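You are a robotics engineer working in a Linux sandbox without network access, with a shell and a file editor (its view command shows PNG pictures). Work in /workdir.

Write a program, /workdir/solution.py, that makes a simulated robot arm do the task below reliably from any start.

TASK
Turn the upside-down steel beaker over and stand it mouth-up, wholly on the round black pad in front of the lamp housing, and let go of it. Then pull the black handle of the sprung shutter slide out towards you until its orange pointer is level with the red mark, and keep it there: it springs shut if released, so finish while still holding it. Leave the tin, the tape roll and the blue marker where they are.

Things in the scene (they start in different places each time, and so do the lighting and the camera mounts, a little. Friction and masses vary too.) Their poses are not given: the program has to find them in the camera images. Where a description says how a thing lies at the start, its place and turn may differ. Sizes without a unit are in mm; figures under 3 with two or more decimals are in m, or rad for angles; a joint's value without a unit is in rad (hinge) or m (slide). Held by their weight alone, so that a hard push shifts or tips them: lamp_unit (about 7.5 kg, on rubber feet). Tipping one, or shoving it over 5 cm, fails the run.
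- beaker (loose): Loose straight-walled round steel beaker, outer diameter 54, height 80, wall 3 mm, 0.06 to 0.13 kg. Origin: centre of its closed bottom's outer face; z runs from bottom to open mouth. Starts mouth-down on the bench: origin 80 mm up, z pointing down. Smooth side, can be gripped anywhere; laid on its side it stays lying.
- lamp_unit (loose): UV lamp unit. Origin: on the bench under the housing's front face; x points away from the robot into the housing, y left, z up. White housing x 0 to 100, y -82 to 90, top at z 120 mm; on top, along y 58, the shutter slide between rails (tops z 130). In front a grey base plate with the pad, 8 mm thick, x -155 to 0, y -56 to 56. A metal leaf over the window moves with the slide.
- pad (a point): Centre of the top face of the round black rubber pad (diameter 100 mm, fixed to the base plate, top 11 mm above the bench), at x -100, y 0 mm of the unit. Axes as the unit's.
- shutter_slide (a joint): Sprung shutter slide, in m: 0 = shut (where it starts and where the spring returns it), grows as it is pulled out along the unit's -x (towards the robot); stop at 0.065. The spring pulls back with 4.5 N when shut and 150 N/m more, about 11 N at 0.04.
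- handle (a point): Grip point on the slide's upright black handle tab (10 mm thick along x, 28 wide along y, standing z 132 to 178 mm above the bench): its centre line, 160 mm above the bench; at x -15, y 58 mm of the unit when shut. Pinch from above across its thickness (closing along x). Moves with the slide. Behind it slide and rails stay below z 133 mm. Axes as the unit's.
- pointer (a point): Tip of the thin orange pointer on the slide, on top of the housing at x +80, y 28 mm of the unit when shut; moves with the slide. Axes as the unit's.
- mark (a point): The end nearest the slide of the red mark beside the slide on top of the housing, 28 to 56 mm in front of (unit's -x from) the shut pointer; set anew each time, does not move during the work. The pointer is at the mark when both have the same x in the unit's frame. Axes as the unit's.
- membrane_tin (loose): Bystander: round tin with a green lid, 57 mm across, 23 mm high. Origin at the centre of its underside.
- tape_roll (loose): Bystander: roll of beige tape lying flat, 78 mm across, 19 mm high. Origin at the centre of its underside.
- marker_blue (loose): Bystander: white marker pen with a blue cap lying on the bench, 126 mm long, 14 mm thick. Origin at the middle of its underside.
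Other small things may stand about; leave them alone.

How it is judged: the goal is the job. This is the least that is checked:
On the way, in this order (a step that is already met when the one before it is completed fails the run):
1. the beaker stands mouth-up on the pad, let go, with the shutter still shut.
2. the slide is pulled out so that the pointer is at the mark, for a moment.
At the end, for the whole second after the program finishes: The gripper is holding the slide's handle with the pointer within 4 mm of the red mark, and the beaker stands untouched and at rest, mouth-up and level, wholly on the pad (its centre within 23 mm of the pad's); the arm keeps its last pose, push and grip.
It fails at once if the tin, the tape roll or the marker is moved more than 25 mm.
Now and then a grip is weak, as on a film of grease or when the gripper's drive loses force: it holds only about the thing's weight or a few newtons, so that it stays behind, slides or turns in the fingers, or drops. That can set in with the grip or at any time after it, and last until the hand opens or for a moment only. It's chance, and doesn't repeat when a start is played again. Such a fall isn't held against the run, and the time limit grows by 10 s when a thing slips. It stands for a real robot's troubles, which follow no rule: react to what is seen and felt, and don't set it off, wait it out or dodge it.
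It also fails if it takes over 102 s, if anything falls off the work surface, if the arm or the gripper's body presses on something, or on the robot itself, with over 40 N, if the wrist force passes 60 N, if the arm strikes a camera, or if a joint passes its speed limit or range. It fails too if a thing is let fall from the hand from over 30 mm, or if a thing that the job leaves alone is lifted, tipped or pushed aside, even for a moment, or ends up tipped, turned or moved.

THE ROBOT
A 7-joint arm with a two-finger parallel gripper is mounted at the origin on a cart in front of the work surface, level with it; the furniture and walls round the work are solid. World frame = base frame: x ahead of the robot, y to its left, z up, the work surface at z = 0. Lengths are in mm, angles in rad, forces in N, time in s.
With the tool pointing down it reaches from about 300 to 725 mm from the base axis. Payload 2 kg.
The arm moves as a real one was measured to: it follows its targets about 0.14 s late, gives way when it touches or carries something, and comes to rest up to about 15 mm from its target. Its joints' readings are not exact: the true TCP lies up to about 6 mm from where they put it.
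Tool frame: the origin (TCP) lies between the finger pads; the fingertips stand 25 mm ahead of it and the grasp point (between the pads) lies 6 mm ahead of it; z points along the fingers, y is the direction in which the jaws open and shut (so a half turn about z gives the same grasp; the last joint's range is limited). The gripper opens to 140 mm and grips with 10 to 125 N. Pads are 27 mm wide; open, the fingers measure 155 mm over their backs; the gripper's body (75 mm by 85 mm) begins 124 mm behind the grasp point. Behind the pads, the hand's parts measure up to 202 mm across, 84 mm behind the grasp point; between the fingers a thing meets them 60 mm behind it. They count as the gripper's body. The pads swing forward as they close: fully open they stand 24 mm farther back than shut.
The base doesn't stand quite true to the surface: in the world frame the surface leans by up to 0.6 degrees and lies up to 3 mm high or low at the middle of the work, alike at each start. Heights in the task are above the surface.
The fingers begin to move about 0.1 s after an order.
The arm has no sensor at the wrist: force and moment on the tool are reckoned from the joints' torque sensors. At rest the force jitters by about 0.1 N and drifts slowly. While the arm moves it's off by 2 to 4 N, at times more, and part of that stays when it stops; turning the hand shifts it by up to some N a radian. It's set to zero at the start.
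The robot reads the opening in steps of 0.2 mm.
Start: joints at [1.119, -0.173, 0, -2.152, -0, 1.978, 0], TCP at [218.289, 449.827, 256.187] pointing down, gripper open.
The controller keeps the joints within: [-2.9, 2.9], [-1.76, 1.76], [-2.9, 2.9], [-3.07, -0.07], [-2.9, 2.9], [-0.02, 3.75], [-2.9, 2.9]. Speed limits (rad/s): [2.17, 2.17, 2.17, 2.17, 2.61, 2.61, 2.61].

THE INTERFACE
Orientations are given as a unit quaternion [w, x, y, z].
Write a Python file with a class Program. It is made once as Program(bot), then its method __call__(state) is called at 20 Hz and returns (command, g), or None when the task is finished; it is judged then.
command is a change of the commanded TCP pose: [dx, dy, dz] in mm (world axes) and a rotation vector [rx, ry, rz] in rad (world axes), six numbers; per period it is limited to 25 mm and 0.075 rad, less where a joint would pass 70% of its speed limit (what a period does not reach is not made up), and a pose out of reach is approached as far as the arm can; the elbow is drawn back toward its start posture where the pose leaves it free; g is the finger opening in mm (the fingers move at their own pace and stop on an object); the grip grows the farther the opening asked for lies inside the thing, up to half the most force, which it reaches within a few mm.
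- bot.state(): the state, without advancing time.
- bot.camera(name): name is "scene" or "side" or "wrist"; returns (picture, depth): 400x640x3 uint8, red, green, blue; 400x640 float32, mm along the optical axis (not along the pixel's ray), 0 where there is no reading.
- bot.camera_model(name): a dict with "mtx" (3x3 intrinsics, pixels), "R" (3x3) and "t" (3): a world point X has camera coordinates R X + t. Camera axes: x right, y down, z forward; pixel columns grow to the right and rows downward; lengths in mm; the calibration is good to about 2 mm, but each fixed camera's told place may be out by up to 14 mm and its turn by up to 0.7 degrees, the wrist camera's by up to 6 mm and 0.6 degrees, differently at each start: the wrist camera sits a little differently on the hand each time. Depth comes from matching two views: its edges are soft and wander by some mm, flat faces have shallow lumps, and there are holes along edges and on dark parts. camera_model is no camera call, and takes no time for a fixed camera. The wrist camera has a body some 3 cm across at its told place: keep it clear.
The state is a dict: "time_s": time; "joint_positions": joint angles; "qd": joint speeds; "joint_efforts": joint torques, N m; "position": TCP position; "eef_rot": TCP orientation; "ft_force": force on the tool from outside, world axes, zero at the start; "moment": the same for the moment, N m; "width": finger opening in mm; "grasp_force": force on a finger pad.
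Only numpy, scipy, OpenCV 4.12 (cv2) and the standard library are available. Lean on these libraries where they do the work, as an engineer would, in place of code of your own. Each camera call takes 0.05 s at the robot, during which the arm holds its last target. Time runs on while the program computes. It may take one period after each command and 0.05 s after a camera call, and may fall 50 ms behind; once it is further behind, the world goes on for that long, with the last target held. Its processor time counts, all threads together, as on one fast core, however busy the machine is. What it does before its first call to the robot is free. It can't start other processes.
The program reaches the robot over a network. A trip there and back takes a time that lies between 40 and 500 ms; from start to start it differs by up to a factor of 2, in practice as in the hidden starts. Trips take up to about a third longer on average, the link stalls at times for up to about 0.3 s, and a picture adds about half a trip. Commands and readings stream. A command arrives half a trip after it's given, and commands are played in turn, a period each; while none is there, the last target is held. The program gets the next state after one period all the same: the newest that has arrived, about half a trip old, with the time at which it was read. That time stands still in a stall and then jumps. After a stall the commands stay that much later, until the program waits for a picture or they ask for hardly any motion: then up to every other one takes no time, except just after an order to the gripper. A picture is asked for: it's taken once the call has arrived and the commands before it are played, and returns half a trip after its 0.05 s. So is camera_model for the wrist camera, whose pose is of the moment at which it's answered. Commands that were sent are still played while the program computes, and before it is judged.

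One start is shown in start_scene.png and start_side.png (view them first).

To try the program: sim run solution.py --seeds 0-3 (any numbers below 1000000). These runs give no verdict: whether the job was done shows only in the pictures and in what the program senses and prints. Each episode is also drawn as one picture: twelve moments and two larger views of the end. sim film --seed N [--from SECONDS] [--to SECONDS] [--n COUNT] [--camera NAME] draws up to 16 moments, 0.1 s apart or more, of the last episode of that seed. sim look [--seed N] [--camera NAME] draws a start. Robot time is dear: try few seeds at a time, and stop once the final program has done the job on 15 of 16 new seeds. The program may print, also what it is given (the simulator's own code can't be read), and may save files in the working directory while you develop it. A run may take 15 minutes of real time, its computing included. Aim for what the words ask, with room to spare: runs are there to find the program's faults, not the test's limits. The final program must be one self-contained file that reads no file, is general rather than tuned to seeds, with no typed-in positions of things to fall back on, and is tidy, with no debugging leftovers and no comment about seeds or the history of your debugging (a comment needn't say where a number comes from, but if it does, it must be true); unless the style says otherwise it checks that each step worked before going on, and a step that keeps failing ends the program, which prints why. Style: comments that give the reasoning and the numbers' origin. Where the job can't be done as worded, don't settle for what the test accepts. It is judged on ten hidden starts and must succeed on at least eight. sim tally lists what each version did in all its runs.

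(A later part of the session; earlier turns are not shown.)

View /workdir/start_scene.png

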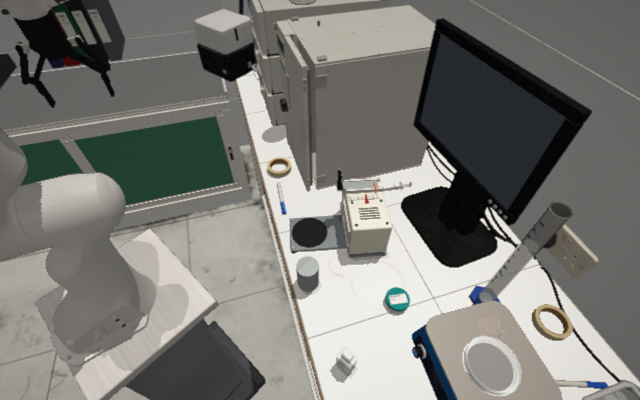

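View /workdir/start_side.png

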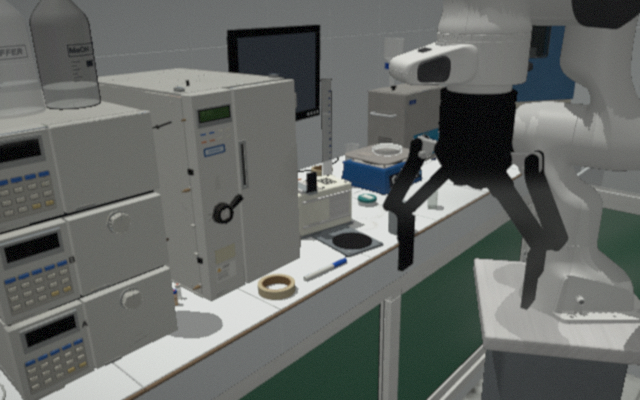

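```bash
cd /workdir; cat > solution.py <<'E'
"""Turn the beaker over onto the lamp's pad, then hold the shutter slide at its mark.

The hand cannot come from below the bench, so the half turn is made as two quarter turns about
the jaw axis: grip the standing beaker at a slant and lay it on its side, then grip it from the
opposite slant and stand it on the pad.  Every transfer is planned from how the beaker is seen
to lie, so the same loop also recovers from slips and drops.

Units are mm, rad, N and s.  Sizes come from the task sheet unless they are called measured.
A "pose" is [x, y, z, yaw, pitch]: the place of the hold point between the pads, the heading of
the tool's x axis, and the tilt from straight down about the (always level) jaw axis.
"""
from collections import namedtuple

import cv2
import numpy as np
from scipy import ndimage
from scipy.optimize import least_squares
from scipy.spatial import cKDTree
from scipy.spatial.transform import Rotation

PERIOD = 0.05
Z = np.array([0.0, 0.0, 1.0])

# Beaker.  Its "attitude" is the angle of its mouth from straight down, counted like the pitch.
RADIUS, HALF_HEIGHT, WALL = 27.0, 40.0, 3.0
DOWN, SIDE, UP = 0.0, np.pi / 2, np.pi

# Lamp unit, in its own frame.
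PAD = np.array([-100.0, 0.0, 11.0])
HANDLE = np.array([-15.0, 58.0, 160.0])
HOUSING_TOP = np.array([50.0, 4.0, 120.0])
# Mid heights of the pointer (measured: 130 to 133) and of the mark, a fin (121 to 131).
POINTER_Z, MARK_Z = 131.5, 126.0
PAD_TOLERANCE = 14.0      # of the 23 mm allowed; the rest covers errors of measurement
MARK_TOLERANCE = 1.0      # of the 4 mm allowed

# Hand.  With the beaker's centre 12 mm ahead of the TCP the pads reach 11 mm past its axis, and
# their corners still clear the bench by 10 mm when it lies and the hand slants by 45 degrees.
HOLD = 12.0
BEAKER_OPENING = 90.0     # 18 mm of play on either side
HANDLE_OPENING = 46.0     # likewise
SQUEEZE = 14.0            # asking for this much less than a thing's width gives the full grip

# Arm: Franka's modified DH table (a, d, sine of the twist); with this tool length it reproduces
# the reported TCP pose.
DH = [(0, 333, 0), (0, 0, -1), (0, 316, 1), (82.5, 0, 1), (-82.5, 384, -1), (0, 0, 1), (88, 0, 1)]
TOOL_LENGTH = 325.87
JOINT_LOW = np.array([-2.9, -1.76, -2.9, -3.07, -2.9, 0.8, -2.9])   # 0.8: camera off the forearm
JOINT_HIGH = np.array([2.9, 1.76, 2.9, -0.07, 2.9, 3.75, 2.9])
JOINT_SPEED = 0.6 * np.array([2.17] * 4 + [2.61] * 3)    # the controller drops motion beyond 70%

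Beaker = namedtuple("Beaker", "centre mouth")    # mouth: unit vector from bottom to opening
Transfer = namedtuple("Transfer", "pick place attitude")


class StepFailed(Exception):
    """A step did not work; the caller may look again and repeat it."""


def wrap(angle):
    return (angle + np.pi) % (2 * np.pi) - np.pi


def heading(yaw):
    return np.array([np.cos(yaw), np.sin(yaw), 0.0])


def raised(pose, height):
    return pose + [0, 0, height, 0, 0]


def lattice(*axes):
    """All combinations of the values on the given axes, one per row."""
    return np.stack(np.meshgrid(*axes, indexing="ij"), -1).reshape(-1, len(axes)).astype(float)


# ---------------------------------------------------------------------------- robot model

def tool_frame(pose):
    """TCP position and rotation matrix of one pose or of an array of poses."""
    angles = np.stack([pose[..., 3], np.full_like(pose[..., 3], np.pi), pose[..., 4]], -1)
    rot = Rotation.from_euler("ZXY", angles).as_matrix()
    return pose[..., :3] - HOLD * rot[..., 2], rot


def measured_frame(state):
    return state["position"], Rotation.from_quat(np.roll(state["eef_rot"], -1)).as_matrix()


def measured_pose(state):
    """The pose the arm reports, its yaw unwrapped the way the last joint is wound."""
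    tcp, rot = measured_frame(state)
    joints = state["joint_positions"]
    wound = joints[0] + joints[2] - joints[6]
    yaw = wound + wrap(np.arctan2(rot[0, 1], -rot[1, 1]) - wound)
    return np.r_[tcp + HOLD * rot[:, 2], yaw, np.arctan2(rot[2, 0], -rot[2, 2])]


def joint_frames(joints):
    """Frames of the seven joints, (n, 7, 4, 4), for n sets of joint angles."""
    frames, frame = [], np.eye(4)
    for (a, d, twist), angle in zip(DH, joints.T):
        flat, c, s = 1 - abs(twist), np.cos(angle), np.sin(angle)
        link = np.zeros((len(joints), 4, 4))
        link[:, :3, 0] = np.c_[c, s * flat, s * twist]
        link[:, :3, 1] = np.c_[-s, c * flat, c * twist]
        link[:, :3, 2] = 0, -twist, flat
        link[:, :, 3] = a, -twist * d, flat * d, 1
        frame = frame @ link
        frames.append(frame)
    return np.stack(frames, 1)


def solve_joints(poses):
    """Joint angles, joint frames and success for an array of poses.

    The controller was seen to draw joint 3 to zero, which leaves six joints to solve for.  The
    pitch is brought in gradually, as in a real move, to stay on the arm's own branch.
    """
    azimuth = np.arctan2(poses[:, 1], poses[:, 0])
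    joints = np.tile([0, 0.3, 0, -2.1, 0, 2.4, 0], (len(poses), 1))
    joints[:, 0], joints[:, 6] = azimuth, azimuth - poses[:, 3]
    free = [0, 1, 3, 4, 5, 6]
    for share, steps in ((0.3, 1), (0.6, 1), (0.85, 1), (1.0, 4)):
        goal, goal_rot = tool_frame(poses * [1, 1, 1, 1, share])
        for _ in range(steps):
            frames = joint_frames(joints)
            rot = frames[:, 6, :3, :3]
            tcp = frames[:, 6, :3, 3] + TOOL_LENGTH * rot[:, :, 2]
            # Lengths are divided by the tool's so that they weigh about as much as angles.
            error = np.c_[(goal - tcp) / TOOL_LENGTH, np.cross(rot, goal_rot, axis=1).sum(2) / 2]
            axes, origins = frames[:, free, :3, 2], frames[:, free, :3, 3]
            rows = np.concatenate([np.cross(axes, tcp - origins) / TOOL_LENGTH, axes], 2)
            rows = rows.transpose(1, 0, 2)
            step = np.linalg.solve(rows @ rows.transpose(0, 2, 1) + 1e-3 * np.eye(6),
                                   rows @ error[..., None])
            joints[:, free] += np.clip(step[..., 0], -0.5, 0.5)
    return joints, frames, np.abs(error).max(1) < 0.01


def fingertip_z(opening):
    """Fingertips' lead over the TCP: 25 mm shut, swinging 24 mm back on links of 100 mm."""
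    return np.sqrt(100.0 ** 2 - (opening / 2 - 5) ** 2) - 75


def hand_spheres(opening):
    """Spheres [x, y, z, radius] in the tool frame round the hand's outline in depth pictures."""
    half, tip = opening / 2, fingertip_z(opening)
    spheres = [(0, 0, -155, 46), (0, 0, -195, 46), (0, 0, -245, 52), (0, 0, -310, 60),
               (0, 0, -365, 52),
               (45, 45, -245, 34),          # grip that sticks out from the last link
               (-81, -20, -197, 30)]        # wrist camera
    for side in (-1, 1):
        spheres += [(x, side * (half + 4), tip - back, 6) for x in (-9, 9) for back in (5, 25, 45)]
        spheres += [(0, side * (half + 16), tip - 78, 20), (0, side * (half / 2 + 36), -100, 21),
                    (0, side * 52, -135, 21)]
    return np.array(spheres, float)


# ---------------------------------------------------------------------------- perception

class Lamp(namedtuple("Lamp", "origin yaw")):
    """Place of the lamp unit, in the views' frame (z is the height above the bench)."""

    def axes(self):
        return Rotation.from_euler("z", self.yaw).as_matrix()

    def to_world(self, points):
        return points @ self.axes().T + self.origin

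    def to_local(self, points):
        return (points - self.origin) @ self.axes()

    def anchored(self, local, world):
        """The same lamp, shifted over the bench so that its point `local` lies at `world`."""
        return Lamp(self.origin + (world - self.to_world(local)) * [1, 1, 0], self.yaw)


class View:
    """A picture with depth, levelled on the bench seen in it so that z is the height above it.

    `bench_z` is the world height at which this view found the bench.  Added to a height, it
    gives a target in which the errors of the joint readings and of the base's stance cancel.
    """

    def __init__(self, picture, depth, mtx, rot, eye, state=None):
        self.picture, self.depth, self.mtx, self.state = picture, depth, mtx, state
        rows, cols = np.indices(depth.shape, dtype=np.float32)
        local = np.stack([(cols - float(mtx[0, 2])) * depth / float(mtx[0, 0]),
                          (rows - float(mtx[1, 2])) * depth / float(mtx[1, 1]), depth], -1)
        points = cv2.transform(local, np.c_[rot, eye])

        # Soft depth edges hang in mid air: drop what is seen at more than about 70 degrees.
        kernel = np.ones((3, 3), np.uint8)
        spread = cv2.dilate(depth, kernel) - cv2.erode(np.where(depth > 0, depth, 1e5), kernel)
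        self.valid = (depth > 0) & (spread < 1 + 6 * depth / float(mtx[0, 0]))
        pivot = eye + rot[:, 2] * eye[2] / -rot[2, 2]
        if state is not None:
            pivot, tool = measured_frame(state)
            x, y, z = cv2.split(cv2.transform(points, np.c_[tool.T, -tool.T @ pivot]))
            fingers = (np.abs(y) > state["width"] / 2 - 3) & (np.abs(y) < state["width"] / 2 + 16)
            fingers &= (np.abs(x) < 19) & (z < fingertip_z(state["width"]) + 6)
            self.valid &= ~(fingers | ((z < -42) & (np.abs(x) < 45) & (np.abs(y) < 110)))

        slope, self.bench_z = self._fit_bench(points[::4, ::4][self.valid[::4, ::4]], pivot)
        level = Rotation.from_rotvec([-slope[1], slope[0], 0]).as_matrix()
        self.rot = level @ rot
        self.eye = level @ (eye - pivot) + pivot - self.bench_z * Z
        self.points = cv2.transform(local, np.c_[self.rot, self.eye])

    @staticmethod
    def _fit_bench(points, pivot):
        near = np.linalg.norm(points[:, :2] - pivot[:2], axis=1) < 450
        points = points[near & (np.abs(points[:, 2]) < 35)]
        if len(points) < 200:
            raise StepFailed("the bench is not in view")
        design = np.c_[points[:, :2] - pivot[:2], np.ones(len(points))]
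        plane = np.array([0, 0, np.percentile(points[:, 2], 35)])
        for band in (6, 4, 2.5, 2.5):        # narrow enough to shed the 8 mm base plate
            keep = np.abs(design @ plane - points[:, 2]) < band
            plane = np.linalg.lstsq(design[keep], points[keep, 2], rcond=None)[0]
        return plane[:2], plane[2]

    def cloud(self, stride=1):
        return self.points[::stride, ::stride][self.valid[::stride, ::stride]]

    def project(self, points):
        """Column, row and depth at which points would be seen."""
        seen = (points - self.eye) @ self.rot @ self.mtx.T
        return seen[..., 0] / seen[..., 2], seen[..., 1] / seen[..., 2], seen[..., 2]

    def depth_beyond(self, points):
        """How far behind each point the camera sees a surface; nan where it has no reading."""
        cols, rows, depth = self.project(points)
        seen = ndimage.map_coordinates(self.depth, [rows, cols], order=0)
        return np.where(seen > 0, seen - depth, np.nan)

    def rectify(self, lamp, xs, ys, height):
        """The picture redrawn on a level plane of the lamp: rows along its x, columns along y."""
        cols, rows, _ = self.project(lamp.to_world(lattice(xs, ys, [height])))
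        maps = [m.reshape(len(xs), len(ys)).astype(np.float32) for m in (cols, rows)]
        return cv2.remap(self.picture, *maps, cv2.INTER_LINEAR)


def wrist_camera_place(picture, depth, mtx, rot, told, opening):
    """True place of the wrist camera in the tool frame, from where it sees the two fingertips."""
    zoom, reach = 4, 22      # 22 pixels cover the 6 mm and 0.6 degrees by which it may be out
    normals, offsets = [], []
    for side in (1, -1):
        corner = np.array([-13.5, side * opening / 2, fingertip_z(opening)])
        pixel = mtx @ rot.T @ (corner - told)
        col, row = np.round(pixel[:2] / pixel[2]).astype(int) - reach
        window = np.s_[row:row + 2 * reach, col:col + 2 * reach]
        grey = cv2.resize(picture[window].max(2), None, fx=zoom, fy=zoom)
        near = ndimage.binary_dilation((depth[window] > 0) & (depth[window] < 300), iterations=4)
        near = np.kron(near, np.ones((zoom, zoom), bool))
        # The fingers are black: their outline is where the background has dimmed to half.
        finger = near & (grey < np.maximum(cv2.dilate(grey, np.ones((21, 21))) / 2 + 5, 25))
        rows = np.flatnonzero(finger.sum(1) > 4 * zoom)
        if len(rows) < 10 * zoom:
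            raise StepFailed("the wrist camera does not see the fingertips")
        cols = np.flatnonzero(finger[rows[0] + 2 * zoom:rows[0] + 10 * zoom].mean(0) > 0.5)
        edge = cols[-1] + 1 if side > 0 else cols[0]
        ray = rot @ np.linalg.solve(mtx, [col + edge / zoom - 0.5, row + rows[0] / zoom - 0.5, 1])
        normals.append(np.eye(3) - np.outer(ray, ray) / (ray @ ray))
        offsets.append(normals[-1] @ corner)
    # The two rays fix the place poorly along the line of sight, so the told place weighs a little.
    place = np.linalg.lstsq(np.vstack(normals + [0.1 * np.eye(3)]),
                            np.hstack(offsets + [0.1 * told]), rcond=None)[0]
    return place if np.linalg.norm(place - told) < 12 else told


def blobs(points, cell):
    """Split points into groups that touch when seen from above."""
    if not len(points):
        return []
    cells = ((points[:, :2] - points[:, :2].min(0)) // cell).astype(int)
    grid = np.zeros(cells.max(0) + 1, bool)
    grid[tuple(cells.T)] = True
    labels = ndimage.label(grid, np.ones((3, 3)))[0][tuple(cells.T)]
    return [points[labels == k] for k in np.flatnonzero(np.bincount(labels) >= 60)]


def within_reach(points):
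    return points[(np.hypot(points[:, 0], points[:, 1]) < 900) & (points[:, 0] > 0)]


def find_pad(view, lamp):
    """Centre of the black disc near where this lamp's pad should be, or None."""
    span = np.arange(-85.0, 86.0)
    grey = view.rectify(lamp, PAD[0] + span, PAD[1] + span, PAD[2]).max(2)
    # Matching a dark rim on a lighter surround, in log brightness, copes with shadows.
    distance = np.hypot(*np.mgrid[-55:56, -55:56])
    inner, outer = (distance > 43) & (distance <= 50), (distance > 50) & (distance < 54)
    template = (outer / outer.sum() - inner / inner.sum()).astype(np.float32)
    capped = np.minimum(grey, 2.0 * np.percentile(grey[60:111, 60:111], 30) + 10)
    match = cv2.matchTemplate(np.log(capped + 5).astype(np.float32), template, cv2.TM_CCORR)
    _, contrast, _, (col, row) = cv2.minMaxLoc(match)
    return lamp.to_world(PAD + [row - 30, col - 30, 0]) if contrast > 0.2 else None


def find_lamp(view):
    """Rough place of the lamp: a top of 100 by 172 mm at the housing's height, a pad in front."""
    points = within_reach(view.cloud())
    for blob in blobs(points[np.abs(points[:, 2] - 124) < 11], 8):
        centre, (depth, width), angle = cv2.minAreaRect(np.ascontiguousarray(blob[:, :2]))
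        if depth > width:
            depth, width, angle = width, depth, angle + 90
        if abs(depth - 110) < 30 and abs(width - 172) < 30:
            yaw = np.radians(angle)
            yaw = wrap(yaw if heading(yaw)[:2] @ centre > 0 else yaw + np.pi)
            lamp = Lamp(np.zeros(3), yaw).anchored(HOUSING_TOP, np.r_[centre, 0])
            pad = find_pad(view, lamp)
            if pad is not None:
                return lamp.anchored(PAD, pad)
    raise StepFailed("the lamp unit is not in view")


def refine_lamp(view, lamp):
    """Place of the lamp from above: the pad's centre, and the run of the edges on the housing."""
    pad = find_pad(view, lamp)
    if pad is None:
        raise StepFailed("the pad is not in view")
    for _ in range(3):
        lamp = lamp.anchored(PAD, pad)
        top = view.rectify(lamp, np.arange(-10, 110.0), np.arange(-95, 50.0), HOUSING_TOP[2])
        grey = top.mean(2)
        gradient = (ndimage.gaussian_filter(grey, 2, (1, 0))
                    + 1j * ndimage.gaussian_filter(grey, 2, (0, 1)))[5:-5, 5:-5]
        # Vents, rails and sides are all square to each other: four times their angles agree.
        skew = np.angle(np.sum(np.abs(gradient) ** 2 * np.exp(4j * np.angle(gradient)))) / 4
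        lamp = Lamp(lamp.origin, lamp.yaw + skew)
    return lamp.anchored(PAD, pad)


def find_handle(view, lamp):
    """Grip point of the handle, from the outline of the top of its tab."""
    local = lamp.to_local(view.cloud())
    top = local[(np.abs(local - [HANDLE[0] - 25, HANDLE[1], 176]) < [55, 30, 6]).all(1)]
    if len(top) < 30:
        raise StepFailed("the handle is not in view")
    return lamp.to_world(np.r_[np.percentile(top[:, :2], [2, 98], axis=0).mean(0), HANDLE[2]])


def pointer_gap(view, lamp):
    """How much farther the slide must come out for the pointer to be level with the mark."""
    xs = np.arange(0, 100, 0.25)
    places = []
    # Strips across the pointer near its tip (y 28) and across the mark's fin; hue in degrees.
    for ys, height, hue in ((np.arange(31, 43.0), POINTER_Z, 21), (np.arange(11, 21.0), MARK_Z, 1)):
        strip = view.rectify(lamp, xs, ys, height).astype(np.float32)
        hues, saturation, value = cv2.split(cv2.cvtColor(strip, cv2.COLOR_RGB2HSV))
        coloured = (np.abs((hues - hue + 180) % 360 - 180) < 16) & (saturation > 0.42) & (value > 30)
        rows = np.nonzero(coloured)[0]
        if len(rows) < 20:
            raise StepFailed("the pointer or the mark is not in view")
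        places.append(xs[rows[np.abs(rows - np.median(rows)) < 32]].mean())
    return places[0] - places[1]


def fit_beaker(view, points, guess):
    """Fit the beaker's wall and ends to points, from a guess that settles which end is which."""
    points = points[::max(1, len(points) // 400)]
    across = np.linalg.svd(guess.mouth[None])[2][1:]
    sight = points - view.eye

    def unpack(x):
        mouth = guess.mouth + x[3:] @ across / HALF_HEIGHT
        return Beaker(guess.centre + x[:3], mouth / np.linalg.norm(mouth))

    def residuals(x):
        centre, mouth = unpack(x)
        along = (points - centre) @ mouth
        radial = points - centre - np.outer(along, mouth)
        inside = np.einsum("ij,ij->i", radial, sight) > 0       # the far wall shows its inner face
        wall = np.linalg.norm(radial, axis=1) - RADIUS + WALL * inside
        # Without an end face in view, only the points' extent fixes the place along the axis.
        extent = np.sort(along)[[3, -4]].mean()
        return np.r_[np.maximum(wall, np.abs(along) - HALF_HEIGHT), np.full(8, extent)]

    return unpack(least_squares(residuals, np.zeros(5), loss="soft_l1", max_nfev=25).x)


def beaker_evidence(view, beaker):
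    """Share of this beaker's visible outline that the depth bears out (0 if it is mostly hidden)."""
    across = np.linalg.svd(beaker.mouth[None])[2][1:]
    turn, along = lattice(np.linspace(0, 2 * np.pi, 36, endpoint=False), np.linspace(-35, 35, 8)).T
    normals = np.c_[np.cos(turn), np.sin(turn)] @ across
    towards = (view.eye - beaker.centre) / np.linalg.norm(view.eye - beaker.centre)
    wall = (RADIUS * normals + np.outer(along, beaker.mouth))[normals @ towards > 0.4]
    beyond = view.depth_beyond(beaker.centre + wall)
    seen = beyond[beyond > -6]
    agreeing = list(seen < 6)
    if abs(towards @ beaker.mouth) > 0.8:
        # Nearly end on there is little wall to see; the end's edge stands in for it.
        edge = (RADIUS - 2) * normals[::8] + np.sign(towards @ beaker.mouth) * HALF_HEIGHT * beaker.mouth
        beyond = view.depth_beyond(beaker.centre + edge)
        agreeing += list(beyond[beyond > -6] < HALF_HEIGHT)
    return np.mean(agreeing) if len(agreeing) >= 18 else 0.0


def orient_beaker(view, beaker):
    """Tell mouth from bottom by whether the camera sees into the near end; None if it cannot."""
    towards = (view.eye - beaker.centre) / np.linalg.norm(view.eye - beaker.centre)
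    near_end = np.sign(towards @ beaker.mouth) * beaker.mouth
    disc = lattice(*[np.linspace(-10, 10, 5)] * 2) @ np.linalg.svd(near_end[None])[2][1:]
    end = beaker.centre + HALF_HEIGHT * near_end
    beyond = view.depth_beyond(end + disc)
    beyond = beyond[beyond > -10]
    if len(beyond) < 8 or (view.eye - end) @ near_end < 0.3 * np.linalg.norm(view.eye - end):
        return None
    return Beaker(beaker.centre, near_end if np.median(beyond) > 15 else -near_end)


def is_lying(beaker):
    return abs(beaker.mouth[2]) < 0.7


def find_beaker(view, lamp, near=None):
    """The free beaker, standing or lying (its ends not yet told apart), or None."""
    points = view.cloud()
    points = within_reach(points[(points[:, 2] > 27) & (points[:, 2] < 112)])    # above the tin
    if near is not None:
        points = points[np.linalg.norm(points[:, :2] - near[:2], axis=1) < 130]
    points = points[(np.abs(lamp.to_local(points) - HOUSING_TOP)[:, :2] > [66, 94]).any(1)]
    best, best_evidence = None, 0.75
    for blob in blobs(points, 4):
        middle, sides, angle = cv2.minAreaRect(np.ascontiguousarray(blob[:, :2]))
        top = np.percentile(blob[:, 2], 98)
        if not (min(sides) > 25 and 42 < max(sides) < 105 and 46 < top < 100):
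            continue
        if top > 70:
            guesses = [Beaker(np.r_[middle, top - HALF_HEIGHT], Z)]
        else:
            guesses = [Beaker(np.r_[middle, top - RADIUS], heading(np.radians(angle + turn)))
                       for turn in (0, 90)]
        for guess in guesses:
            beaker = fit_beaker(view, blob, guess)
            evidence = beaker_evidence(view, beaker)
            if evidence > best_evidence and abs(beaker.mouth[2] - guess.mouth[2]) < 0.3:
                best, best_evidence = beaker, evidence
    return best


def find_held_beaker(view, angle):
    """The beaker between the pads, in the tool frame; `angle` is where its mouth should point."""
    tcp, tool = measured_frame(view.state)
    tcp = tcp - view.bench_z * Z
    points = view.cloud()
    points = points[points[:, 2] > PAD[2] + 4]
    local = (points - tcp) @ tool - HOLD * Z
    points = points[(np.abs(local[:, 1]) < RADIUS) & (np.linalg.norm(local, axis=1) < 70)]
    if len(points) > 200:
        middle = points.mean(0)
        middle = middle + 18 * (middle - view.eye) / np.linalg.norm(middle - view.eye)
        for turn in (0, 0.8, -0.8, 1.57):    # it can only have turned about the jaw axis
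            mouth = tool @ [np.sin(angle + turn), 0, np.cos(angle + turn)]
            beaker = fit_beaker(view, points, Beaker(middle, mouth))
            if beaker_evidence(view, beaker) > 0.8:
                beaker = orient_beaker(view, beaker) or beaker
                return Beaker((beaker.centre - tcp) @ tool, beaker.mouth @ tool)
    return None


# ---------------------------------------------------------------------------- planning

class Planner:
    """Chooses grips and routes that keep the arm off what the cameras saw on the bench."""

    CELL = 6.0
    STEP = np.pi / 12        # spacing of the yaws and pitches tried; a quarter turn is six steps

    def __init__(self, clouds, lamp, beaker):
        self.lamp = lamp
        points = np.vstack(clouds)
        points = points[np.hypot(points[:, 0], points[:, 1]) < 1000]
        # The bench is the largest level patch; the robot and its cart lie outside its outline.
        bench = max(blobs(points[np.abs(points[:, 2]) < 4][::2], 12), key=len)
        self.outline = cv2.convexHull(bench[:, :2].astype(np.float32))
        cells = ((points[:, :2] + 1000) // self.CELL).astype(int)
        heights = np.zeros((int(2000 / self.CELL) + 1,) * 2)
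        keep = (points[:, 2] > 6) & (np.linalg.norm(points[:, :2] - beaker.centre[:2], axis=1) > 44)
        keep &= lamp.to_local(points)[:, 0] > -330
        keep &= np.hypot(points[:, 0], points[:, 1]) > 300
        np.maximum.at(heights, tuple(cells[keep].T), points[keep, 2])
        # Things are taken as solid down to the bench, as many of their sides are out of sight.
        lowest = ndimage.minimum_filter(heights, 3)
        solid = [np.c_[np.argwhere(heights > 0), heights[heights > 0]]]
        for level in np.arange(20, heights.max(), 25):
            wall = np.argwhere((heights > level) & (lowest < level - 10))
            solid.append(np.c_[wall, np.full(len(wall), level)])
        solid = (np.vstack(solid) + [0.5, 0.5, 0]) * [self.CELL, self.CELL, 1] - [1000, 1000, 0]
        tab = lamp.to_world(HANDLE + lattice([-5, 5], [-14, 0, 14], [-28, -12, 3, 18]))
        self.obstacles = cKDTree(np.vstack([solid, tab]))      # the black tab has holes in depth
        self.stations = self._survey_stations(beaker)

    def _distance(self, points):
        return np.minimum(self.obstacles.query(points, eps=0.05, distance_upper_bound=110)[0], 110)

    def assess(self, poses, opening):
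        """Clearance from obstacles, margin to the joint limits, and joint angles of each pose."""
        joints, frames, solved = solve_joints(poses)
        margin = np.minimum(joints - JOINT_LOW, JOINT_HIGH - joints).min(1)
        margin[~solved] = -1
        spheres = hand_spheres(opening)
        reached = margin > 0
        tcp, rot = tool_frame(poses)
        elbow, wrist = frames[:, 3, None, :3, 3], frames[:, 5, None, :3, 3]
        forearm = wrist + (elbow - wrist) * np.array([0, 0.25, 0.5])[:, None]
        centres = np.concatenate([tcp[:, None] + spheres[:, :3] @ rot.transpose(0, 2, 1), forearm], 1)
        centres, radii = centres[reached], np.r_[spheres[:, 3], 85, 80, 70]
        # The pads are meant to come near the bench; for the other parts it is an obstacle too.
        above_bench = np.where(radii > 6, centres[..., 2], np.inf)
        clearance = np.zeros(len(poses))
        clearance[reached] = (np.minimum(self._distance(centres), above_bench) - radii).min(1)
        return clearance, margin, joints

    def cost(self, poses):
        """Price of gripping or letting go in each pose: zero if roomy, infinite if unsafe."""
        clearance, margin, _ = self.assess(poses, BEAKER_OPENING)
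        price = (np.maximum(0, 35 - clearance) / 10) ** 2 + (np.maximum(0, 0.4 - margin) / 0.15) ** 2
        return np.where((clearance > 5) & (margin > 0.08), price, np.inf)

    def _yaws(self, centre):
        return np.arctan2(centre[1], centre[0]) + self.STEP * np.arange(-10, 11)

    def _pitches(self):
        return self.STEP * np.array([-4, -3, -2, 0, 2, 3, 4])

    def _travel(self, starts, start_attitudes, ends, end_attitudes):
        """Price of carrying the beaker from each start to each end; infinite if grips differ."""
        mismatch = wrap((start_attitudes - starts[:, 4])[:, None] - (end_attitudes - ends[:, 4]))
        price = (0.7 * np.abs(starts[:, 3, None] - ends[:, 3])
                 + np.hypot(starts[:, 0, None] - ends[:, 0], starts[:, 1, None] - ends[:, 1]) / 200)
        return np.where(np.abs(mismatch) < self.STEP / 2, price, np.inf)

    def _free_spots(self, beaker):
        """A few places near the beaker with room to lay it down, away from the bench's edge."""
        spots = lattice(*[np.arange(-150, 151, 10)] * 2, [0]) + beaker.centre * [1, 1, 0]
        edge = np.array([cv2.pointPolygonTest(self.outline, tuple(s[:2]), True) for s in spots])
        room = self._distance(spots + 10 * Z)
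        price = (np.maximum(0, 90 - room) / 20) ** 2 + (np.maximum(0, 140 - edge) / 35) ** 2
        price += np.linalg.norm(spots - beaker.centre, axis=1) / 400
        price[(room < 52) | (edge < 60)] = np.inf
        for _ in range(4):
            best = np.argmin(price)
            if np.isfinite(price[best]):
                yield spots[best], price[best]
                price[np.linalg.norm(spots - spots[best], axis=1) < 35] = np.inf

    def _survey_stations(self, beaker):
        """Ways to set the beaker down: poses, attitudes, and the price of finishing from there."""
        def poses_at(centre):
            poses = lattice(*centre[:, None], self._yaws(centre), self._pitches())
            return poses, self.cost(poses)

        regrip = 12.0        # an extra transfer is dearer than all but the tightest poses
        on_pad, pad_price = poses_at(self.lamp.to_world(PAD) + HALF_HEIGHT * Z)
        groups = [(on_pad, UP, pad_price)]
        for spot, spot_price in self._free_spots(beaker):
            poses, price = poses_at(spot + RADIUS * Z)
            for attitude in (SIDE, -SIDE):
                onward = price + (self._travel(poses, attitude, on_pad, UP) + pad_price).min(1)
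                count = len(self._pitches())
                onward = onward.reshape(-1, count).min(1).repeat(count)    # best pitch at each yaw
                groups.append((poses, attitude,
                               price + spot_price + regrip + np.minimum(onward, 3 * regrip)))
            standing = raised(poses, HALF_HEIGHT - RADIUS)
            groups.append((standing, UP, price + spot_price + regrip + pad_price.min() + 2))
            groups.append((standing, DOWN, price + spot_price + 4 * regrip))
        poses = np.vstack([g[0] for g in groups])
        attitudes = np.hstack([np.full(len(g[0]), g[1]) for g in groups])
        price = np.hstack([g[2] for g in groups])
        usable = np.isfinite(price)
        return poses[usable], attitudes[usable], price[usable]

    def transfers(self, beaker, yaw_now):
        """The best few ways to bring the beaker one step nearer to standing on the pad."""
        yaws = self._yaws(beaker.centre)
        if is_lying(beaker):
            mouth_yaw = np.arctan2(beaker.mouth[1], beaker.mouth[0])
            yaws = yaws.mean() + wrap(mouth_yaw - yaws.mean() + np.array([0, np.pi]))
            attitudes = np.repeat([SIDE, -SIDE], len(self._pitches()))
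        else:
            attitudes = UP if beaker.mouth[2] > 0 else DOWN
        picks = lattice(*beaker.centre[:, None], yaws, self._pitches())
        places, place_attitudes, onward = self.stations
        total = self._travel(picks, attitudes, places, place_attitudes) + onward
        total += (self.cost(picks) + 0.3 * np.abs(picks[:, 3] - yaw_now))[:, None]
        for pick in np.argsort(total.min(1))[:6]:
            place = np.argmin(total[pick])
            if np.isfinite(total[pick, place]):
                yield Transfer(picks[pick], places[place], place_attitudes[place])

    def refuge(self, pose, angle):
        """Best place and attitude for a beaker that has turned to `angle` in the fingers."""
        places, attitudes, onward = self.stations
        mismatch = np.abs(wrap(attitudes - places[:, 4] - angle))
        best = np.argmin(onward + np.abs(places[:, 3] - pose[3]) + 10 * (mismatch / self.STEP) ** 4)
        return places[best], attitudes[best]

    def route(self, start, goal, opening, loose=None, carrying=False):
        """Waypoints up, across and down to the goal, as low as is clear.

        `loose` is a beaker to keep off.  The straight way is tried first, then turning upright.
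        """
        ends = np.array([start, goal])
        needed = min(15.0, self.assess(ends, opening)[0].min() - 3)
        for rise in (0, 30, 70, 120, 180):
            over = ends.copy()
            over[:, 2] = np.maximum(ends[:, 2], ends[:, 2].min() + rise)
            for middle in (over, np.vstack([over[:1], over * [1, 1, 1, 1, 0], over[1:]])):
                way = np.vstack([start, middle, goal])
                poses = np.vstack([np.linspace(a, b, 2 + int(14 * travel_time(a, b, 250)))
                                   for a, b in zip(way, way[1:])])
                clearance, margin, _ = self.assess(poses, opening)
                clear = clearance.min() > needed and margin.min() > 0.04
                if carrying:
                    room = self._distance(poses[:, :3])      # 48: from its centre to its rim
                    clear &= room.min() > min(48 + 8, room[0] - 2, room[-1] - 2)
                if loose is not None:
                    tcp, rot = tool_frame(poses)
                    spheres = hand_spheres(opening)
                    local = np.einsum("ni,nij->nj", loose.centre - tcp, rot)
                    room = (np.linalg.norm(local[:, None] - spheres[:, :3], axis=2) - spheres[:, 3]).min(1)
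                    clear &= room.min() > min(48 + 10, room[0] - 2, room[-1] - 2)
                if clear:
                    return way[1:]
        return None


def travel_time(start, end, speed):
    change = np.abs(end - start)
    return max(np.linalg.norm(change[:3]) / speed, np.hypot(change[3] / 1.3, change[4] / 0.8))


def trajectory(way, speed):
    """One pose per period along the waypoints, within the joints' speeds, its corners rounded."""
    legs = [np.linspace(a, b, 2 + int(travel_time(a, b, speed) / 0.1))[1:]
            for a, b in zip(way, way[1:])]
    poses = np.vstack([way[0]] + legs)
    turning = (np.abs(np.diff(solve_joints(poses)[0], axis=0)) / JOINT_SPEED).max(1)
    moving = [travel_time(a, b, speed) for a, b in zip(poses, poses[1:])]
    times = np.r_[0, np.cumsum(np.maximum(turning, moving) + 1e-6)]
    ticks = np.arange(-3, times[-1] / PERIOD + 4) * PERIOD
    samples = np.stack([np.interp(ticks, times, column) for column in poses.T], 1)
    return ndimage.uniform_filter1d(samples, 7, axis=0, mode="nearest")


# ---------------------------------------------------------------------------- the job

class Program:
    """The job is one generator that yields a command per period; its steps are sub-generators."""

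    def __init__(self, bot):
        self.bot = bot
        self.state = bot.state()
        self.pose = measured_pose(self.state)    # where the hand is meant to be, above the bench
        self.sent = measured_frame(self.state)   # sum of the commands given so far
        self.trim = np.zeros(6)                  # added to the pose to overcome joint friction
        self.bench_z = 0.0
        self.opening = BEAKER_OPENING
        self.mount = self.lamp = self.planner = self.beaker = None
        self.script = self.job()

    def __call__(self, state):
        self.state = state
        try:
            return next(self.script), self.opening
        except StopIteration:
            self.say("done")
        except StepFailed as failure:
            self.say(f"giving up: {failure}")
        return None

    def say(self, text):
        print(f"{self.state['time_s']:5.1f} s  {text}")

    def job(self):
        yield from self.attempt(self.calibrate_wrist_camera, 2)
        yield from self.attempt(self.survey, 2)
        yield from self.attempt(self.stand_beaker_on_pad, 5)
        yield from self.attempt(self.hold_slide_at_mark, 4)

    def attempt(self, step, tries):
        for left in reversed(range(tries)):
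            try:
                return (yield from step())
            except StepFailed as failure:
                if not left:
                    raise
                self.say(f"trying again: {failure}")

    # ---- moving

    def command(self):
        """The change that brings the commanded TCP to the present pose plus trim."""
        tcp, rot = tool_frame(raised(self.pose, self.bench_z))
        tcp, rot = tcp + self.trim[:3], Rotation.from_rotvec(self.trim[3:]).as_matrix() @ rot
        change = np.r_[tcp - self.sent[0], Rotation.from_matrix(rot @ self.sent[1].T).as_rotvec()]
        change /= max(1, np.linalg.norm(change[:3]) / 24, np.linalg.norm(change[3:]) / 0.072)
        self.sent = (self.sent[0] + change[:3],
                     Rotation.from_rotvec(change[3:]).as_matrix() @ self.sent[1])
        return change

    def pose_error(self):
        tcp, rot = tool_frame(raised(self.pose, self.bench_z))
        at, turned = measured_frame(self.state)
        return np.r_[tcp - at, Rotation.from_matrix(rot @ turned.T).as_rotvec()]

    def wait(self, seconds, until=lambda: False):
        """Hold still; timed by the readings' clock, so that a stalled link does not count."""
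        end = self.state["time_s"] + seconds
        while self.state["time_s"] < end and not until():
            yield self.command()

    def come_to_rest(self):
        yield from self.wait(0.3)
        last = self.state
        for _ in range(12):
            yield from self.wait(0.09)
            if np.linalg.norm(self.state["position"] - last["position"]) < 0.8:
                break
            last = self.state

    def move(self, waypoints, speed=280.0, stop=lambda: False):
        """Follow the waypoints; returns False if `stop` or a knock cut the move short."""
        path = trajectory(np.vstack([self.pose, waypoints]), speed)
        force = self.state["ft_force"]
        for index, pose in enumerate(path):
            # Moving and turning alone shift the force reading by up to about 10 N.
            if np.linalg.norm(self.state["ft_force"] - force) > 25:
                for self.pose in path[max(0, index - 12):index][::-1]:
                    yield self.command()
                raise StepFailed("the hand ran into something")
            if stop():
                return False
            self.pose = pose
            yield self.command()
        return True

    def go(self, goal, speed=280.0, stop=lambda: False, **load):
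        way = self.planner.route(self.pose, goal, self.state["width"], **load)
        if way is None:
            raise StepFailed("there is no clear way for the arm")
        self.trim[:] = 0
        return (yield from self.move(way, speed, stop))

    def settle(self, tolerance=1.5):
        """Trim away what friction leaves of a move, slowly enough for the delayed readings."""
        yield from self.come_to_rest()
        end, last = self.state["time_s"] + 1.6, self.state["time_s"]
        while self.state["time_s"] < end:
            error = self.pose_error()
            if np.abs(error[:3]).max() < tolerance and np.abs(error[3:]).max() < 0.02:
                return
            self.trim += 1.7 * error * min(self.state["time_s"] - last, 2 * PERIOD)
            last = self.state["time_s"]
            yield self.command()
        if np.linalg.norm(self.pose_error()[:3]) > 9:
            raise StepFailed("the arm does not reach its target")

    def open_hand(self, opening):
        self.opening = opening
        yield from self.wait(2.0, lambda: abs(self.state["width"] - opening) < 3)

    def grip(self, width):
        """Close on a thing of the given width, gently over the last stretch."""
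        for self.opening in np.arange(width + 22, max(0, width - SQUEEZE) - 1, -2.0):
            yield self.command()
        yield from self.wait(1.0, lambda: self.state["grasp_force"] > 40)
        yield from self.wait(0.15)

    def holds(self, width):
        return abs(self.state["width"] - width) < 5

    # ---- looking

    def calibrate_wrist_camera(self):
        yield from self.open_hand(BEAKER_OPENING)
        model = self.bot.camera_model("wrist")
        picture, depth = self.bot.camera("wrist")
        state = self.bot.state()
        tcp, tool = measured_frame(state)
        rot, told = tool.T @ model["R"].T, tool.T @ (-model["R"].T @ model["t"] - tcp)
        place = wrist_camera_place(picture, depth, model["mtx"], rot, told, state["width"])
        self.mount = model["mtx"], rot, place

    def scene_view(self):
        model = self.bot.camera_model("scene")
        return View(*self.bot.camera("scene"), model["mtx"], model["R"].T, -model["R"].T @ model["t"])

    def look(self):
        """A wrist view at rest.  Heights are counted from the bench as this view finds it."""
        yield from self.come_to_rest()
        picture, depth = self.bot.camera("wrist")
        self.state = self.bot.state()            # arrives with the picture, so it is as old
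        tcp, tool = measured_frame(self.state)
        mtx, rot, place = self.mount
        view = View(picture, depth, mtx, tool @ rot, tcp + tool @ place, self.state)
        self.pose = raised(self.pose, self.bench_z - view.bench_z)
        self.bench_z = view.bench_z
        return view

    def survey(self):
        """Find things roughly with the scene camera, then exactly from above, and map the bench."""
        scene = self.scene_view()
        rough = find_lamp(scene)
        beaker = find_beaker(scene, rough)
        if beaker is None:
            raise StepFailed("the scene camera does not see the beaker")
        # Over the pad, camera towards the beaker's side, fingertips 50 mm above the handle.
        goal = np.r_[rough.to_world(np.array([-60, 20, 240])), rough.yaw + np.pi / 2, 0]
        # Swing round close to the base: the instruments on the bench are taller than the hand is high.
        way = np.linspace(self.pose, goal, 7)[1:]
        turns = np.linspace(*(np.arctan2(p[1], p[0]) for p in (self.pose, goal)), 7)[1:-1]
        way[:-1, :2] = 400 * np.c_[np.cos(turns), np.sin(turns)]
        yield from self.move(way, 400)
        view = yield from self.look()
        self.lamp = refine_lamp(view, rough)
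        # The lamp, seen by both cameras, ties the less exact scene camera to the wrist camera.
        shift = self.lamp.to_world(PAD) - rough.to_world(PAD)
        self.beaker = Beaker(beaker.centre + shift, (orient_beaker(scene, beaker) or beaker).mouth)
        self.see_beaker(view)
        far = scene.cloud() + shift
        far = far[(far[:, 2] < 4) | (far[:, 2] > 12)]    # lower things drown in its depth noise
        self.planner = Planner([far, view.cloud(2)], self.lamp, self.beaker)

    def see_beaker(self, view):
        """Update the beaker's place from a view; False if it is not found near the old one."""
        found = find_beaker(view, self.lamp, self.beaker.centre)
        if found is None:
            return False
        oriented = orient_beaker(view, found)
        if oriented is None:
            agreement = found.mouth @ self.beaker.mouth
            if abs(agreement) < 0.8:
                return False
            oriented = Beaker(found.centre, np.sign(agreement) * found.mouth)
        self.beaker = oriented
        return True

    def search_for_beaker(self):
        """Find a lost beaker, and look at one of its ends to tell which is the mouth."""
        yield from self.open_hand(BEAKER_OPENING)
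        yield from self.move([raised(self.pose, max(0, 125 - self.pose[2]))])
        yield from self.go(np.r_[self.pose[:2], 190, self.pose[3], 0])
        view = yield from self.look()
        found = find_beaker(view, self.lamp)
        self.beaker = found and orient_beaker(view, found)
        if self.beaker:
            return
        scene = self.scene_view()
        afar = find_beaker(scene, self.lamp)
        found = found or afar
        if found is None:
            raise StepFailed("the beaker is nowhere to be seen")
        afar = afar and orient_beaker(scene, afar)
        if afar and abs(afar.mouth @ found.mouth) > 0.8:
            self.beaker = Beaker(found.centre, np.sign(afar.mouth @ found.mouth) * found.mouth)
            return
        # Neither camera sees an end: put the wrist camera (81 mm off the tool's axis) over one.
        poses = np.array([np.r_[(found.centre + side * 190 * found.mouth + 81 * heading(yaw))[:2],
                                height, yaw, 0]
                          for side in (-1, 1) for height in (130, 200)
                          for yaw in self.lamp.yaw + np.arange(-2, 2.1, 0.5)])
        ahead = np.einsum("ij,ij->i", found.centre - poses[:, :3], tool_frame(poses)[1][:, :, 0])
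        price = self.planner.cost(poses) + np.abs(ahead + 80) / 60 + np.abs(poses[:, 3] - self.pose[3]) / 2
        yield from self.go(poses[np.argmin(price)], loose=found)
        view = yield from self.look()
        found = find_beaker(view, self.lamp, found.centre)
        self.beaker = found and orient_beaker(view, found)
        if not self.beaker:
            raise StepFailed("cannot tell which way the beaker lies")

    # ---- the beaker

    def stand_beaker_on_pad(self):
        for _ in range(5):
            if self.beaker is None:
                yield from self.search_for_beaker()
            off_centre = np.linalg.norm((self.beaker.centre - self.lamp.to_world(PAD))[:2])
            if self.beaker.mouth[2] > 0.97 and off_centre < PAD_TOLERANCE:
                self.say(f"the beaker stands mouth-up, {off_centre:.1f} mm from the pad's centre")
                return
            try:
                transfer = yield from self.hover_over_beaker()
                yield from self.carry_out(transfer)
            except StepFailed:
                self.beaker = None
                if self.opening < 2 * RADIUS and self.holds(2 * RADIUS):
                    yield from self.lower(np.r_[self.pose[:2], RADIUS, self.pose[3:]], 200)
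                raise
        raise StepFailed("the beaker does not stay as it is put down")

    def hover_over_beaker(self):
        """Choose a transfer and check its grip from just above, in the same arm posture."""
        for _ in range(3):
            for transfer in self.planner.transfers(self.beaker, self.pose[3]):
                way = self.planner.route(self.pose, raised(transfer.pick, 75), BEAKER_OPENING, self.beaker)
                if way is not None:
                    break
            else:
                raise StepFailed("there is no room to grip the beaker")
            self.trim[:] = 0
            yield from self.move(way)
            planned = self.beaker
            if not self.see_beaker((yield from self.look())):
                raise StepFailed("the beaker is not where it was")
            if (np.linalg.norm(self.beaker.centre - planned.centre) < 12
                    and self.beaker.mouth @ planned.mouth > 0.985):
                pick = np.r_[self.beaker.centre, transfer.pick[3:]]
                if is_lying(planned):
                    pick[3] += np.cross(planned.mouth, self.beaker.mouth)[2]
                return transfer._replace(pick=pick)
        raise StepFailed("the beaker keeps moving")

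    def carry_out(self, transfer):
        """Grip, turn and set down the beaker, and see how it then lies."""
        pick, place, attitude = transfer
        angle = attitude - place[4]              # of the mouth from the tool's z, towards its x

        def lost():
            return not self.holds(2 * RADIUS)

        yield from self.move([raised(pick, 2)], 130)
        yield from self.settle()
        yield from self.grip(2 * RADIUS)
        if lost():
            raise StepFailed("the grip missed the beaker")
        # Carried with its centre 72 mm up, its rim swings 13 mm over the pad, and a fall is short.
        yield from self.move([np.r_[pick[:2], 72, pick[3:]]], 150, lost)
        for _ in range(3):
            yield from self.go(np.r_[place[:2], 72, place[3:]], 200, lost, carrying=True)
            held = None if lost() else find_held_beaker((yield from self.look()), angle)
            if held is None:
                raise StepFailed("the beaker slipped from the hand")
            slip = wrap(np.arctan2(held.mouth[0], held.mouth[2]) - angle)
            angle += slip
            # Aim the beaker as it is held now, not as it was meant to be held.
            goal = np.r_[place[:4], wrap(attitude - angle)]
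            goal[:3] -= tool_frame(goal)[1] @ (held.centre - HOLD * Z)
            if abs(goal[4] - place[4]) < 0.1 or (abs(goal[4] - place[4]) < 0.35
                                                 and np.isfinite(self.planner.cost(goal[None])[0])):
                break
            self.say(f"the beaker turned {np.degrees(slip):.0f} degrees in the fingers")
            place, attitude = self.planner.refuge(self.pose, angle)
        else:
            raise StepFailed("the beaker keeps turning in the fingers")
        yield from self.lower(goal, 12)
        yield from self.release()
        yield from self.move([raised(goal, 75)], 180)
        self.beaker = Beaker(place[:3], np.sin(attitude) * heading(place[3]) - np.cos(attitude) * Z)
        if not self.see_beaker((yield from self.look())):
            raise StepFailed("the beaker is not where it was put")

    def lower(self, goal, feel_from):
        """Set the beaker down: line up `feel_from` above the goal, then sink until it is felt to land."""
        yield from self.move([np.r_[goal[:2], min(self.pose[2], goal[2] + feel_from), goal[3:]]], 100)
        yield from self.settle(2.5)
        forces = []

        def landed():
            forces.append(self.state["ft_force"][2])
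            return forces[-1] - np.median(forces[:8]) > 6      # motion alone gives 2 to 4 N

        if (yield from self.move([raised(goal, -14)], 25, landed)):
            yield from self.wait(0.4, landed)
        # The target has run ahead of the arm by now; take back the part that only presses.
        self.pose = raised(self.pose, 4)
        yield from self.wait(0.2)

    def release(self):
        """Ease the pads off first, so that they do not flick the beaker."""
        for self.opening in 2 * RADIUS + np.arange(-6, 10, 2.0):
            yield self.command()
        yield from self.open_hand(BEAKER_OPENING)

    # ---- the slide

    def hold_slide_at_mark(self):
        # Jaws across the tab, camera over the housing, where it sees both pointer and mark.
        # The hold point 6 mm below the grip point puts the grasp point on it.
        def on_handle():
            return np.r_[self.lamp.to_world(HANDLE - 6 * Z), self.lamp.yaw + np.pi / 2, 0]

        self.opening = HANDLE_OPENING
        yield from self.go(raised(on_handle(), 62), loose=self.beaker)
        view = yield from self.look()
        self.lamp = self.lamp.anchored(HANDLE, find_handle(view, self.lamp))
        gap = pointer_gap(view, self.lamp)
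        self.say(f"the mark is {gap:.1f} mm from the pointer")
        shut = on_handle()
        try:
            yield from self.move([shut], 120)
            yield from self.settle()
            yield from self.grip(10)
            yield from self.pull_to_mark(gap)
        except StepFailed:
            # Lead the slide back before letting go, so that it does not slam shut.
            yield from self.move([np.r_[shut[:2], self.pose[2:]]], 80)
            yield from self.open_hand(HANDLE_OPENING)
            yield from self.move([raised(shut, 62)], 150)
            raise

    def pull_to_mark(self, gap):
        """Pull, look and correct until two looks in a row find the pointer at the mark."""
        outward = np.r_[-heading(self.lamp.yaw), 0, 0]
        pulled = confirmed = 0
        for _ in range(14):
            if not self.holds(10):
                raise StepFailed("the handle is not in the grip")
            if abs(gap) > MARK_TOLERANCE:
                # The arm gives way to the spring, so each pull falls short and none overshoots.
                pulled, confirmed = pulled + gap, 0
                if pulled > 65 + 25:             # the slide's stop, and more than the arm gives
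                    raise StepFailed("the slide does not follow the hand")
                yield from self.move([self.pose + gap * outward], 45)
            gap = pointer_gap((yield from self.look()), self.lamp)
            confirmed += abs(gap) <= MARK_TOLERANCE
            if confirmed == 2 and self.holds(10):
                self.say(f"holding the pointer {gap:+.1f} mm from the mark")
                return
        raise StepFailed("the pointer does not settle at the mark")
E
cat > off1.py <<'E'
import pickle,glob,time
from solution import *
np.set_printoptions(suppress=True,linewidth=200,precision=2)
def sv(v): m=v[2];return View(v[0],v[1],m['mtx'],m['R'].T,-m['R'].T@m['t'])
for f in sorted(glob.glob('data/p0*')):
    d=pickle.load(open(f,'rb'));t=time.time();s=sv(d['scene']);l=find_lamp(s);b=find_beaker(s,l);print(l,b and orient_beaker(s,b),time.time()-t)
for f in sorted(glob.glob('data/p1*')):
    log,V=pickle.load(open(f,'rb'))
    for i in(2,6,4):
        _,v,st=V[i];m=v[2];tcp,tool=measured_frame(st);rot,told=tool.T@m['R'].T,tool.T@(-m['R'].T@m['t']-tcp)
        pl=wrist_camera_place(v[0],v[1],m['mtx'],rot,told,st['width']);print(st['width'],pl-told)
    s=sv(V[0][1]);l=find_lamp(s);print(l,find_beaker(s,l))
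    for i in(9,11,16,19,15,12):
        _,v,st=V[i];tcp,tool=measured_frame(st);t=time.time();w=View(v[0],v[1],m['mtx'],tool@rot,tcp+tool@pl,st);t1=time.time()-t
        L=refine_lamp(w,l);t=time.time();b=find_beaker(w,L);b=b and orient_beaker(w,b);print(i,round(w.bench_z,1),L.to_world(PAD),round(L.yaw,3),b,round(t1,3),round(time.time()-t,3))
        if i in(12,15):h=find_handle(w,L);print('  handle',L.to_local(h),pointer_gap(w,L.anchored(HANDLE,h)))
    t=time.time();far=s.cloud()+L.to_world(PAD)-l.to_world(PAD);far=far[(far[:,2]<4)|(far[:,2]>12)];P=Planner([far,w.cloud(2)],L,b);print(time.time()-t,P.obstacles.n,list(P._free_spots(b)))
    for tr in P.transfers(b,1.):print(tr,P.assess(np.array([tr.pick,tr.place]),90)[:2])
    tr=next(P.transfers(b,1.));b2=Beaker(tr.place[:3],np.sin(tr.attitude)*heading(tr.place[3]))
    for tr in P.transfers(b2,tr.place[3]):print(' 2',tr,P.assess(np.array([tr.pick,tr.place]),90)[:2])
    print(time.time()-t)
E
python3 off1.py
```

```text
Lamp(origin=array([ 530.17, -275.46,    0.  ]), yaw=np.float64(-0.5167795518900693)) Beaker(centre=array([ 348.55, -360.11,   39.73]), mouth=array([ 0.03, -0.01, -1.  ])) 0.06711816787719727
Lamp(origin=array([ 527.28, -246.63,    0.  ]), yaw=np.float64(-0.45346389565884415)) Beaker(centre=array([ 361.98, -287.91,   40.48]), mouth=array([-0.03,  0.01, -1.  ])) 0.03794574737548828
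Lamp(origin=array([ 495.81, -300.78,    0.  ]), yaw=np.float64(-0.5016968722144597)) Beaker(centre=array([ 390.27, -386.09,   39.65]), mouth=array([-0.02,  0.04, -1.  ])) 0.03191256523132324
Lamp(origin=array([ 505.41, -346.5 ,    0.  ]), yaw=np.float64(-0.7527842271609835)) Beaker(centre=array([ 380.44, -341.5 ,   39.64]), mouth=array([ 0.  ,  0.01, -1.  ])) 0.04497575759887695
Lamp(origin=array([ 559.94, -297.29,    0.  ]), yaw=np.float64(-0.6966381334793876)) Beaker(centre=array([ 398.34, -360.65,   40.32]), mouth=array([-0.01, -0.02, -1.  ])) 0.03168487548828125
Lamp(origin=array([ 478.63, -313.44,    0.  ]), yaw=np.float64(-0.4850664964713509)) Beaker(centre=array([ 367.72, -354.08,   39.12]), mouth=array([ 0.01, -0.07, -1.  ])) 0.04312396049499512
140.056 [-2.25 -3.49  0.73]
53.956 [-2.29 -3.76  3.  ]
90.036 [-2.59 -3.54  1.23]
Lamp(origin=array([ 530.17, -275.46,    0.  ]), yaw=np.float64(-0.5167795518900693)) Beaker(centre=array([ 348.55, -360.11,   39.73]), mouth=array([-0.03,  0.01,  1.  ]))
9 -0.6 [ 431.94 -227.69   11.  ] -0.466 Beaker(centre=array([ 337.29, -361.94,   40.26]), mouth=array([-0.01,  0.  , -1.  ])) 0.014 0.025
11 0.3 [ 431.45 -228.56   11.  ] -0.523 Beaker(centre=array([ 337.6 , -360.93,   40.3 ]), mouth=array([-0.,  0., -1.])) 0.011 0.015
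16 -1.4 [ 432.32 -229.06   11.  ] -0.517 Beaker(centre=array([ 338.19, -363.4 ,   40.34]), mouth=array([-0.,  0., -1.])) 0.006 0.025
19 1.1 [ 431.07 -227.2    11.  ] -0.617 None 0.008 0.007
15 -1.0 [ 432.81 -228.19   11.  ] -0.522 Beaker(centre=array([ 337.43, -363.21,   39.99]), mouth=array([-0.,  0., -1.])) 0.007 0.016
  handle [-15.66  54.51 160.  ] 31.11135616028708
12 -0.5 [ 432.81 -228.19   11.  ] -0.517 Beaker(centre=array([ 337.79, -363.49,   40.1 ]), mouth=array([ 0.01,  0.  , -1.  ])) 0.008 0.015
  handle [-14.54  53.98 160.  ] 31.29792089249493
0.12477636337280273 30380 [(array([ 377.79, -373.49,    0.  ]), np.float64(0.37040226817879657)), (array([ 337.79, -433.49,    0.  ]), np.float64(0.5474053254776318)), (array([ 347.79, -483.49,    0.  ]), np.float64(0.6116030373655186)), (array([ 357.79, -403.49,    0.  ]), np.float64(0.6427416462544426))]
Transfer(pick=array([ 337.79, -363.49,   40.1 ,   -1.61,   -0.79]), place=array([ 377.79, -373.49,   27.  ,   -1.57,    0.79]), attitude=np.float64(1.5707963267948966)) (array([25., 25.]), array([0.75, 0.4 ]))
Transfer(pick=array([ 337.79, -363.49,   40.1 ,   -1.35,   -0.79]), place=array([ 377.79, -373.49,   27.  ,   -1.57,    0.79]), attitude=np.float64(1.5707963267948966)) (array([25., 25.]), array([0.63, 0.4 ]))
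Transfer(pick=array([ 337.79, -363.49,   40.1 ,   -1.08,   -0.79]), place=array([ 377.79, -373.49,   27.  ,   -1.57,    0.79]), attitude=np.float64(1.5707963267948966)) (array([25., 25.]), array([0.54, 0.4 ]))
Transfer(pick=array([ 337.79, -363.49,   40.1 ,   -1.87,   -0.79]), place=array([ 377.79, -373.49,   27.  ,   -1.57,    0.79]), attitude=np.float64(1.5707963267948966)) (array([25., 25.]), array([0.89, 0.4 ]))
Transfer(pick=array([ 337.79, -363.49,   40.1 ,    1.27,   -1.05]), place=array([ 337.79, -433.49,   27.  ,    1.19,    0.52]), attitude=np.float64(1.5707963267948966)) (array([25., 25.]), array([0.62, 0.37]))
Transfer(pick=array([ 337.79, -363.49,   40.1 ,   -2.13,   -0.79]), place=array([ 377.79, -373.49,   27.  ,   -1.57,    0.79]), attitude=np.float64(1.5707963267948966)) (array([25., 25.]), array([1.04, 0.4 ]))
 2 Transfer(pick=array([ 377.79, -373.49,   27.  ,   -1.57,   -0.79]), place=array([ 432.81, -228.19,   51.  ,   -1.53,    0.79]), attitude=np.float64(3.141592653589793)) (array([25., 25.]), array([0.69, 0.44]))
 2 Transfer(pick=array([ 377.79, -373.49,   27.  ,   -1.57,   -0.52]), place=array([ 432.81, -228.19,   51.  ,   -1.79,    1.05]), attitude=np.float64(3.141592653589793)) (array([25.  , 23.01]), array([1.05, 0.24]))
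 2 Transfer(pick=array([ 377.79, -373.49,   27.  ,    1.58,    0.52]), place=array([ 432.81, -228.19,   51.  ,    1.61,   -1.05]), attitude=np.float64(3.141592653589793)) (array([25.  , 24.35]), array([0.22, 0.59]))
 2 Transfer(pick=array([ 377.79, -373.49,   27.  ,   -1.57,    0.  ]), place=array([ 377.79, -373.49,   27.  ,   -1.57,    0.  ]), attitude=np.float64(1.5707963267948966)) (array([25., 25.]), array([0.78, 0.78]))
 2 Transfer(pick=array([ 377.79, -373.49,   27.  ,   -1.57,    0.79]), place=array([ 377.79, -373.49,   27.  ,   -1.57,    0.79]), attitude=np.float64(1.5707963267948966)) (array([25., 25.]), array([0.4, 0.4]))
 2 Transfer(pick=array([ 377.79, -373.49,   27.  ,   -1.57,    0.52]), place=array([ 377.79, -373.49,   27.  ,   -1.3 ,    0.52]), attitude=np.float64(1.5707963267948966)) (array([23.43, 25.  ]), array([0.56, 0.52]))
0.2032182216644287
140.056 [-3.75  1.59  0.29]
53.956 [-3.2   1.6   2.47]
90.036 [-3.47  1.95  2.28]
Lamp(origin=array([ 505.41, -346.5 ,    0.  ]), yaw=np.float64(-0.7527842271609835)) Beaker(centre=array([ 380.44, -341.5 ,   39.64]), mouth=array([-0.  , -0.01,  1.  ]))
9 1.3 [ 434.39 -273.11   11.  ] -0.77 Beaker(centre=array([ 382.26, -337.02,   39.87]), mouth=array([-0.01, -0.  , -1.  ])) 0.006 0.016
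11 1.7 [ 433.75 -275.25   11.  ] -0.878 Beaker(centre=array([ 382.21, -338.92,   39.88]), mouth=array([-0., -0., -1.])) 0.006 0.022
16 -0.2 [ 433.8  -276.67   11.  ] -0.748 Beaker(centre=array([ 382.46, -339.95,   39.89]), mouth=array([-0.  ,  0.01, -1.  ])) 0.005 0.025
Traceback (most recent call last):
  File "/workdir/off1.py", line 15, in <module>
    L=refine_lamp(w,l);t=time.time();b=find_beaker(w,L);b=b and orient_beaker(w,b);print(i,round(w.bench_z,1),L.to_world(PAD),round(L.yaw,3),b,round(t1,3),round(time.time()-t,3))
  File "/workdir/solution.py", line 323, in refine_lamp
    raise StepFailed("the pad is not in view")
solution.StepFailed: the pad is not in view
```

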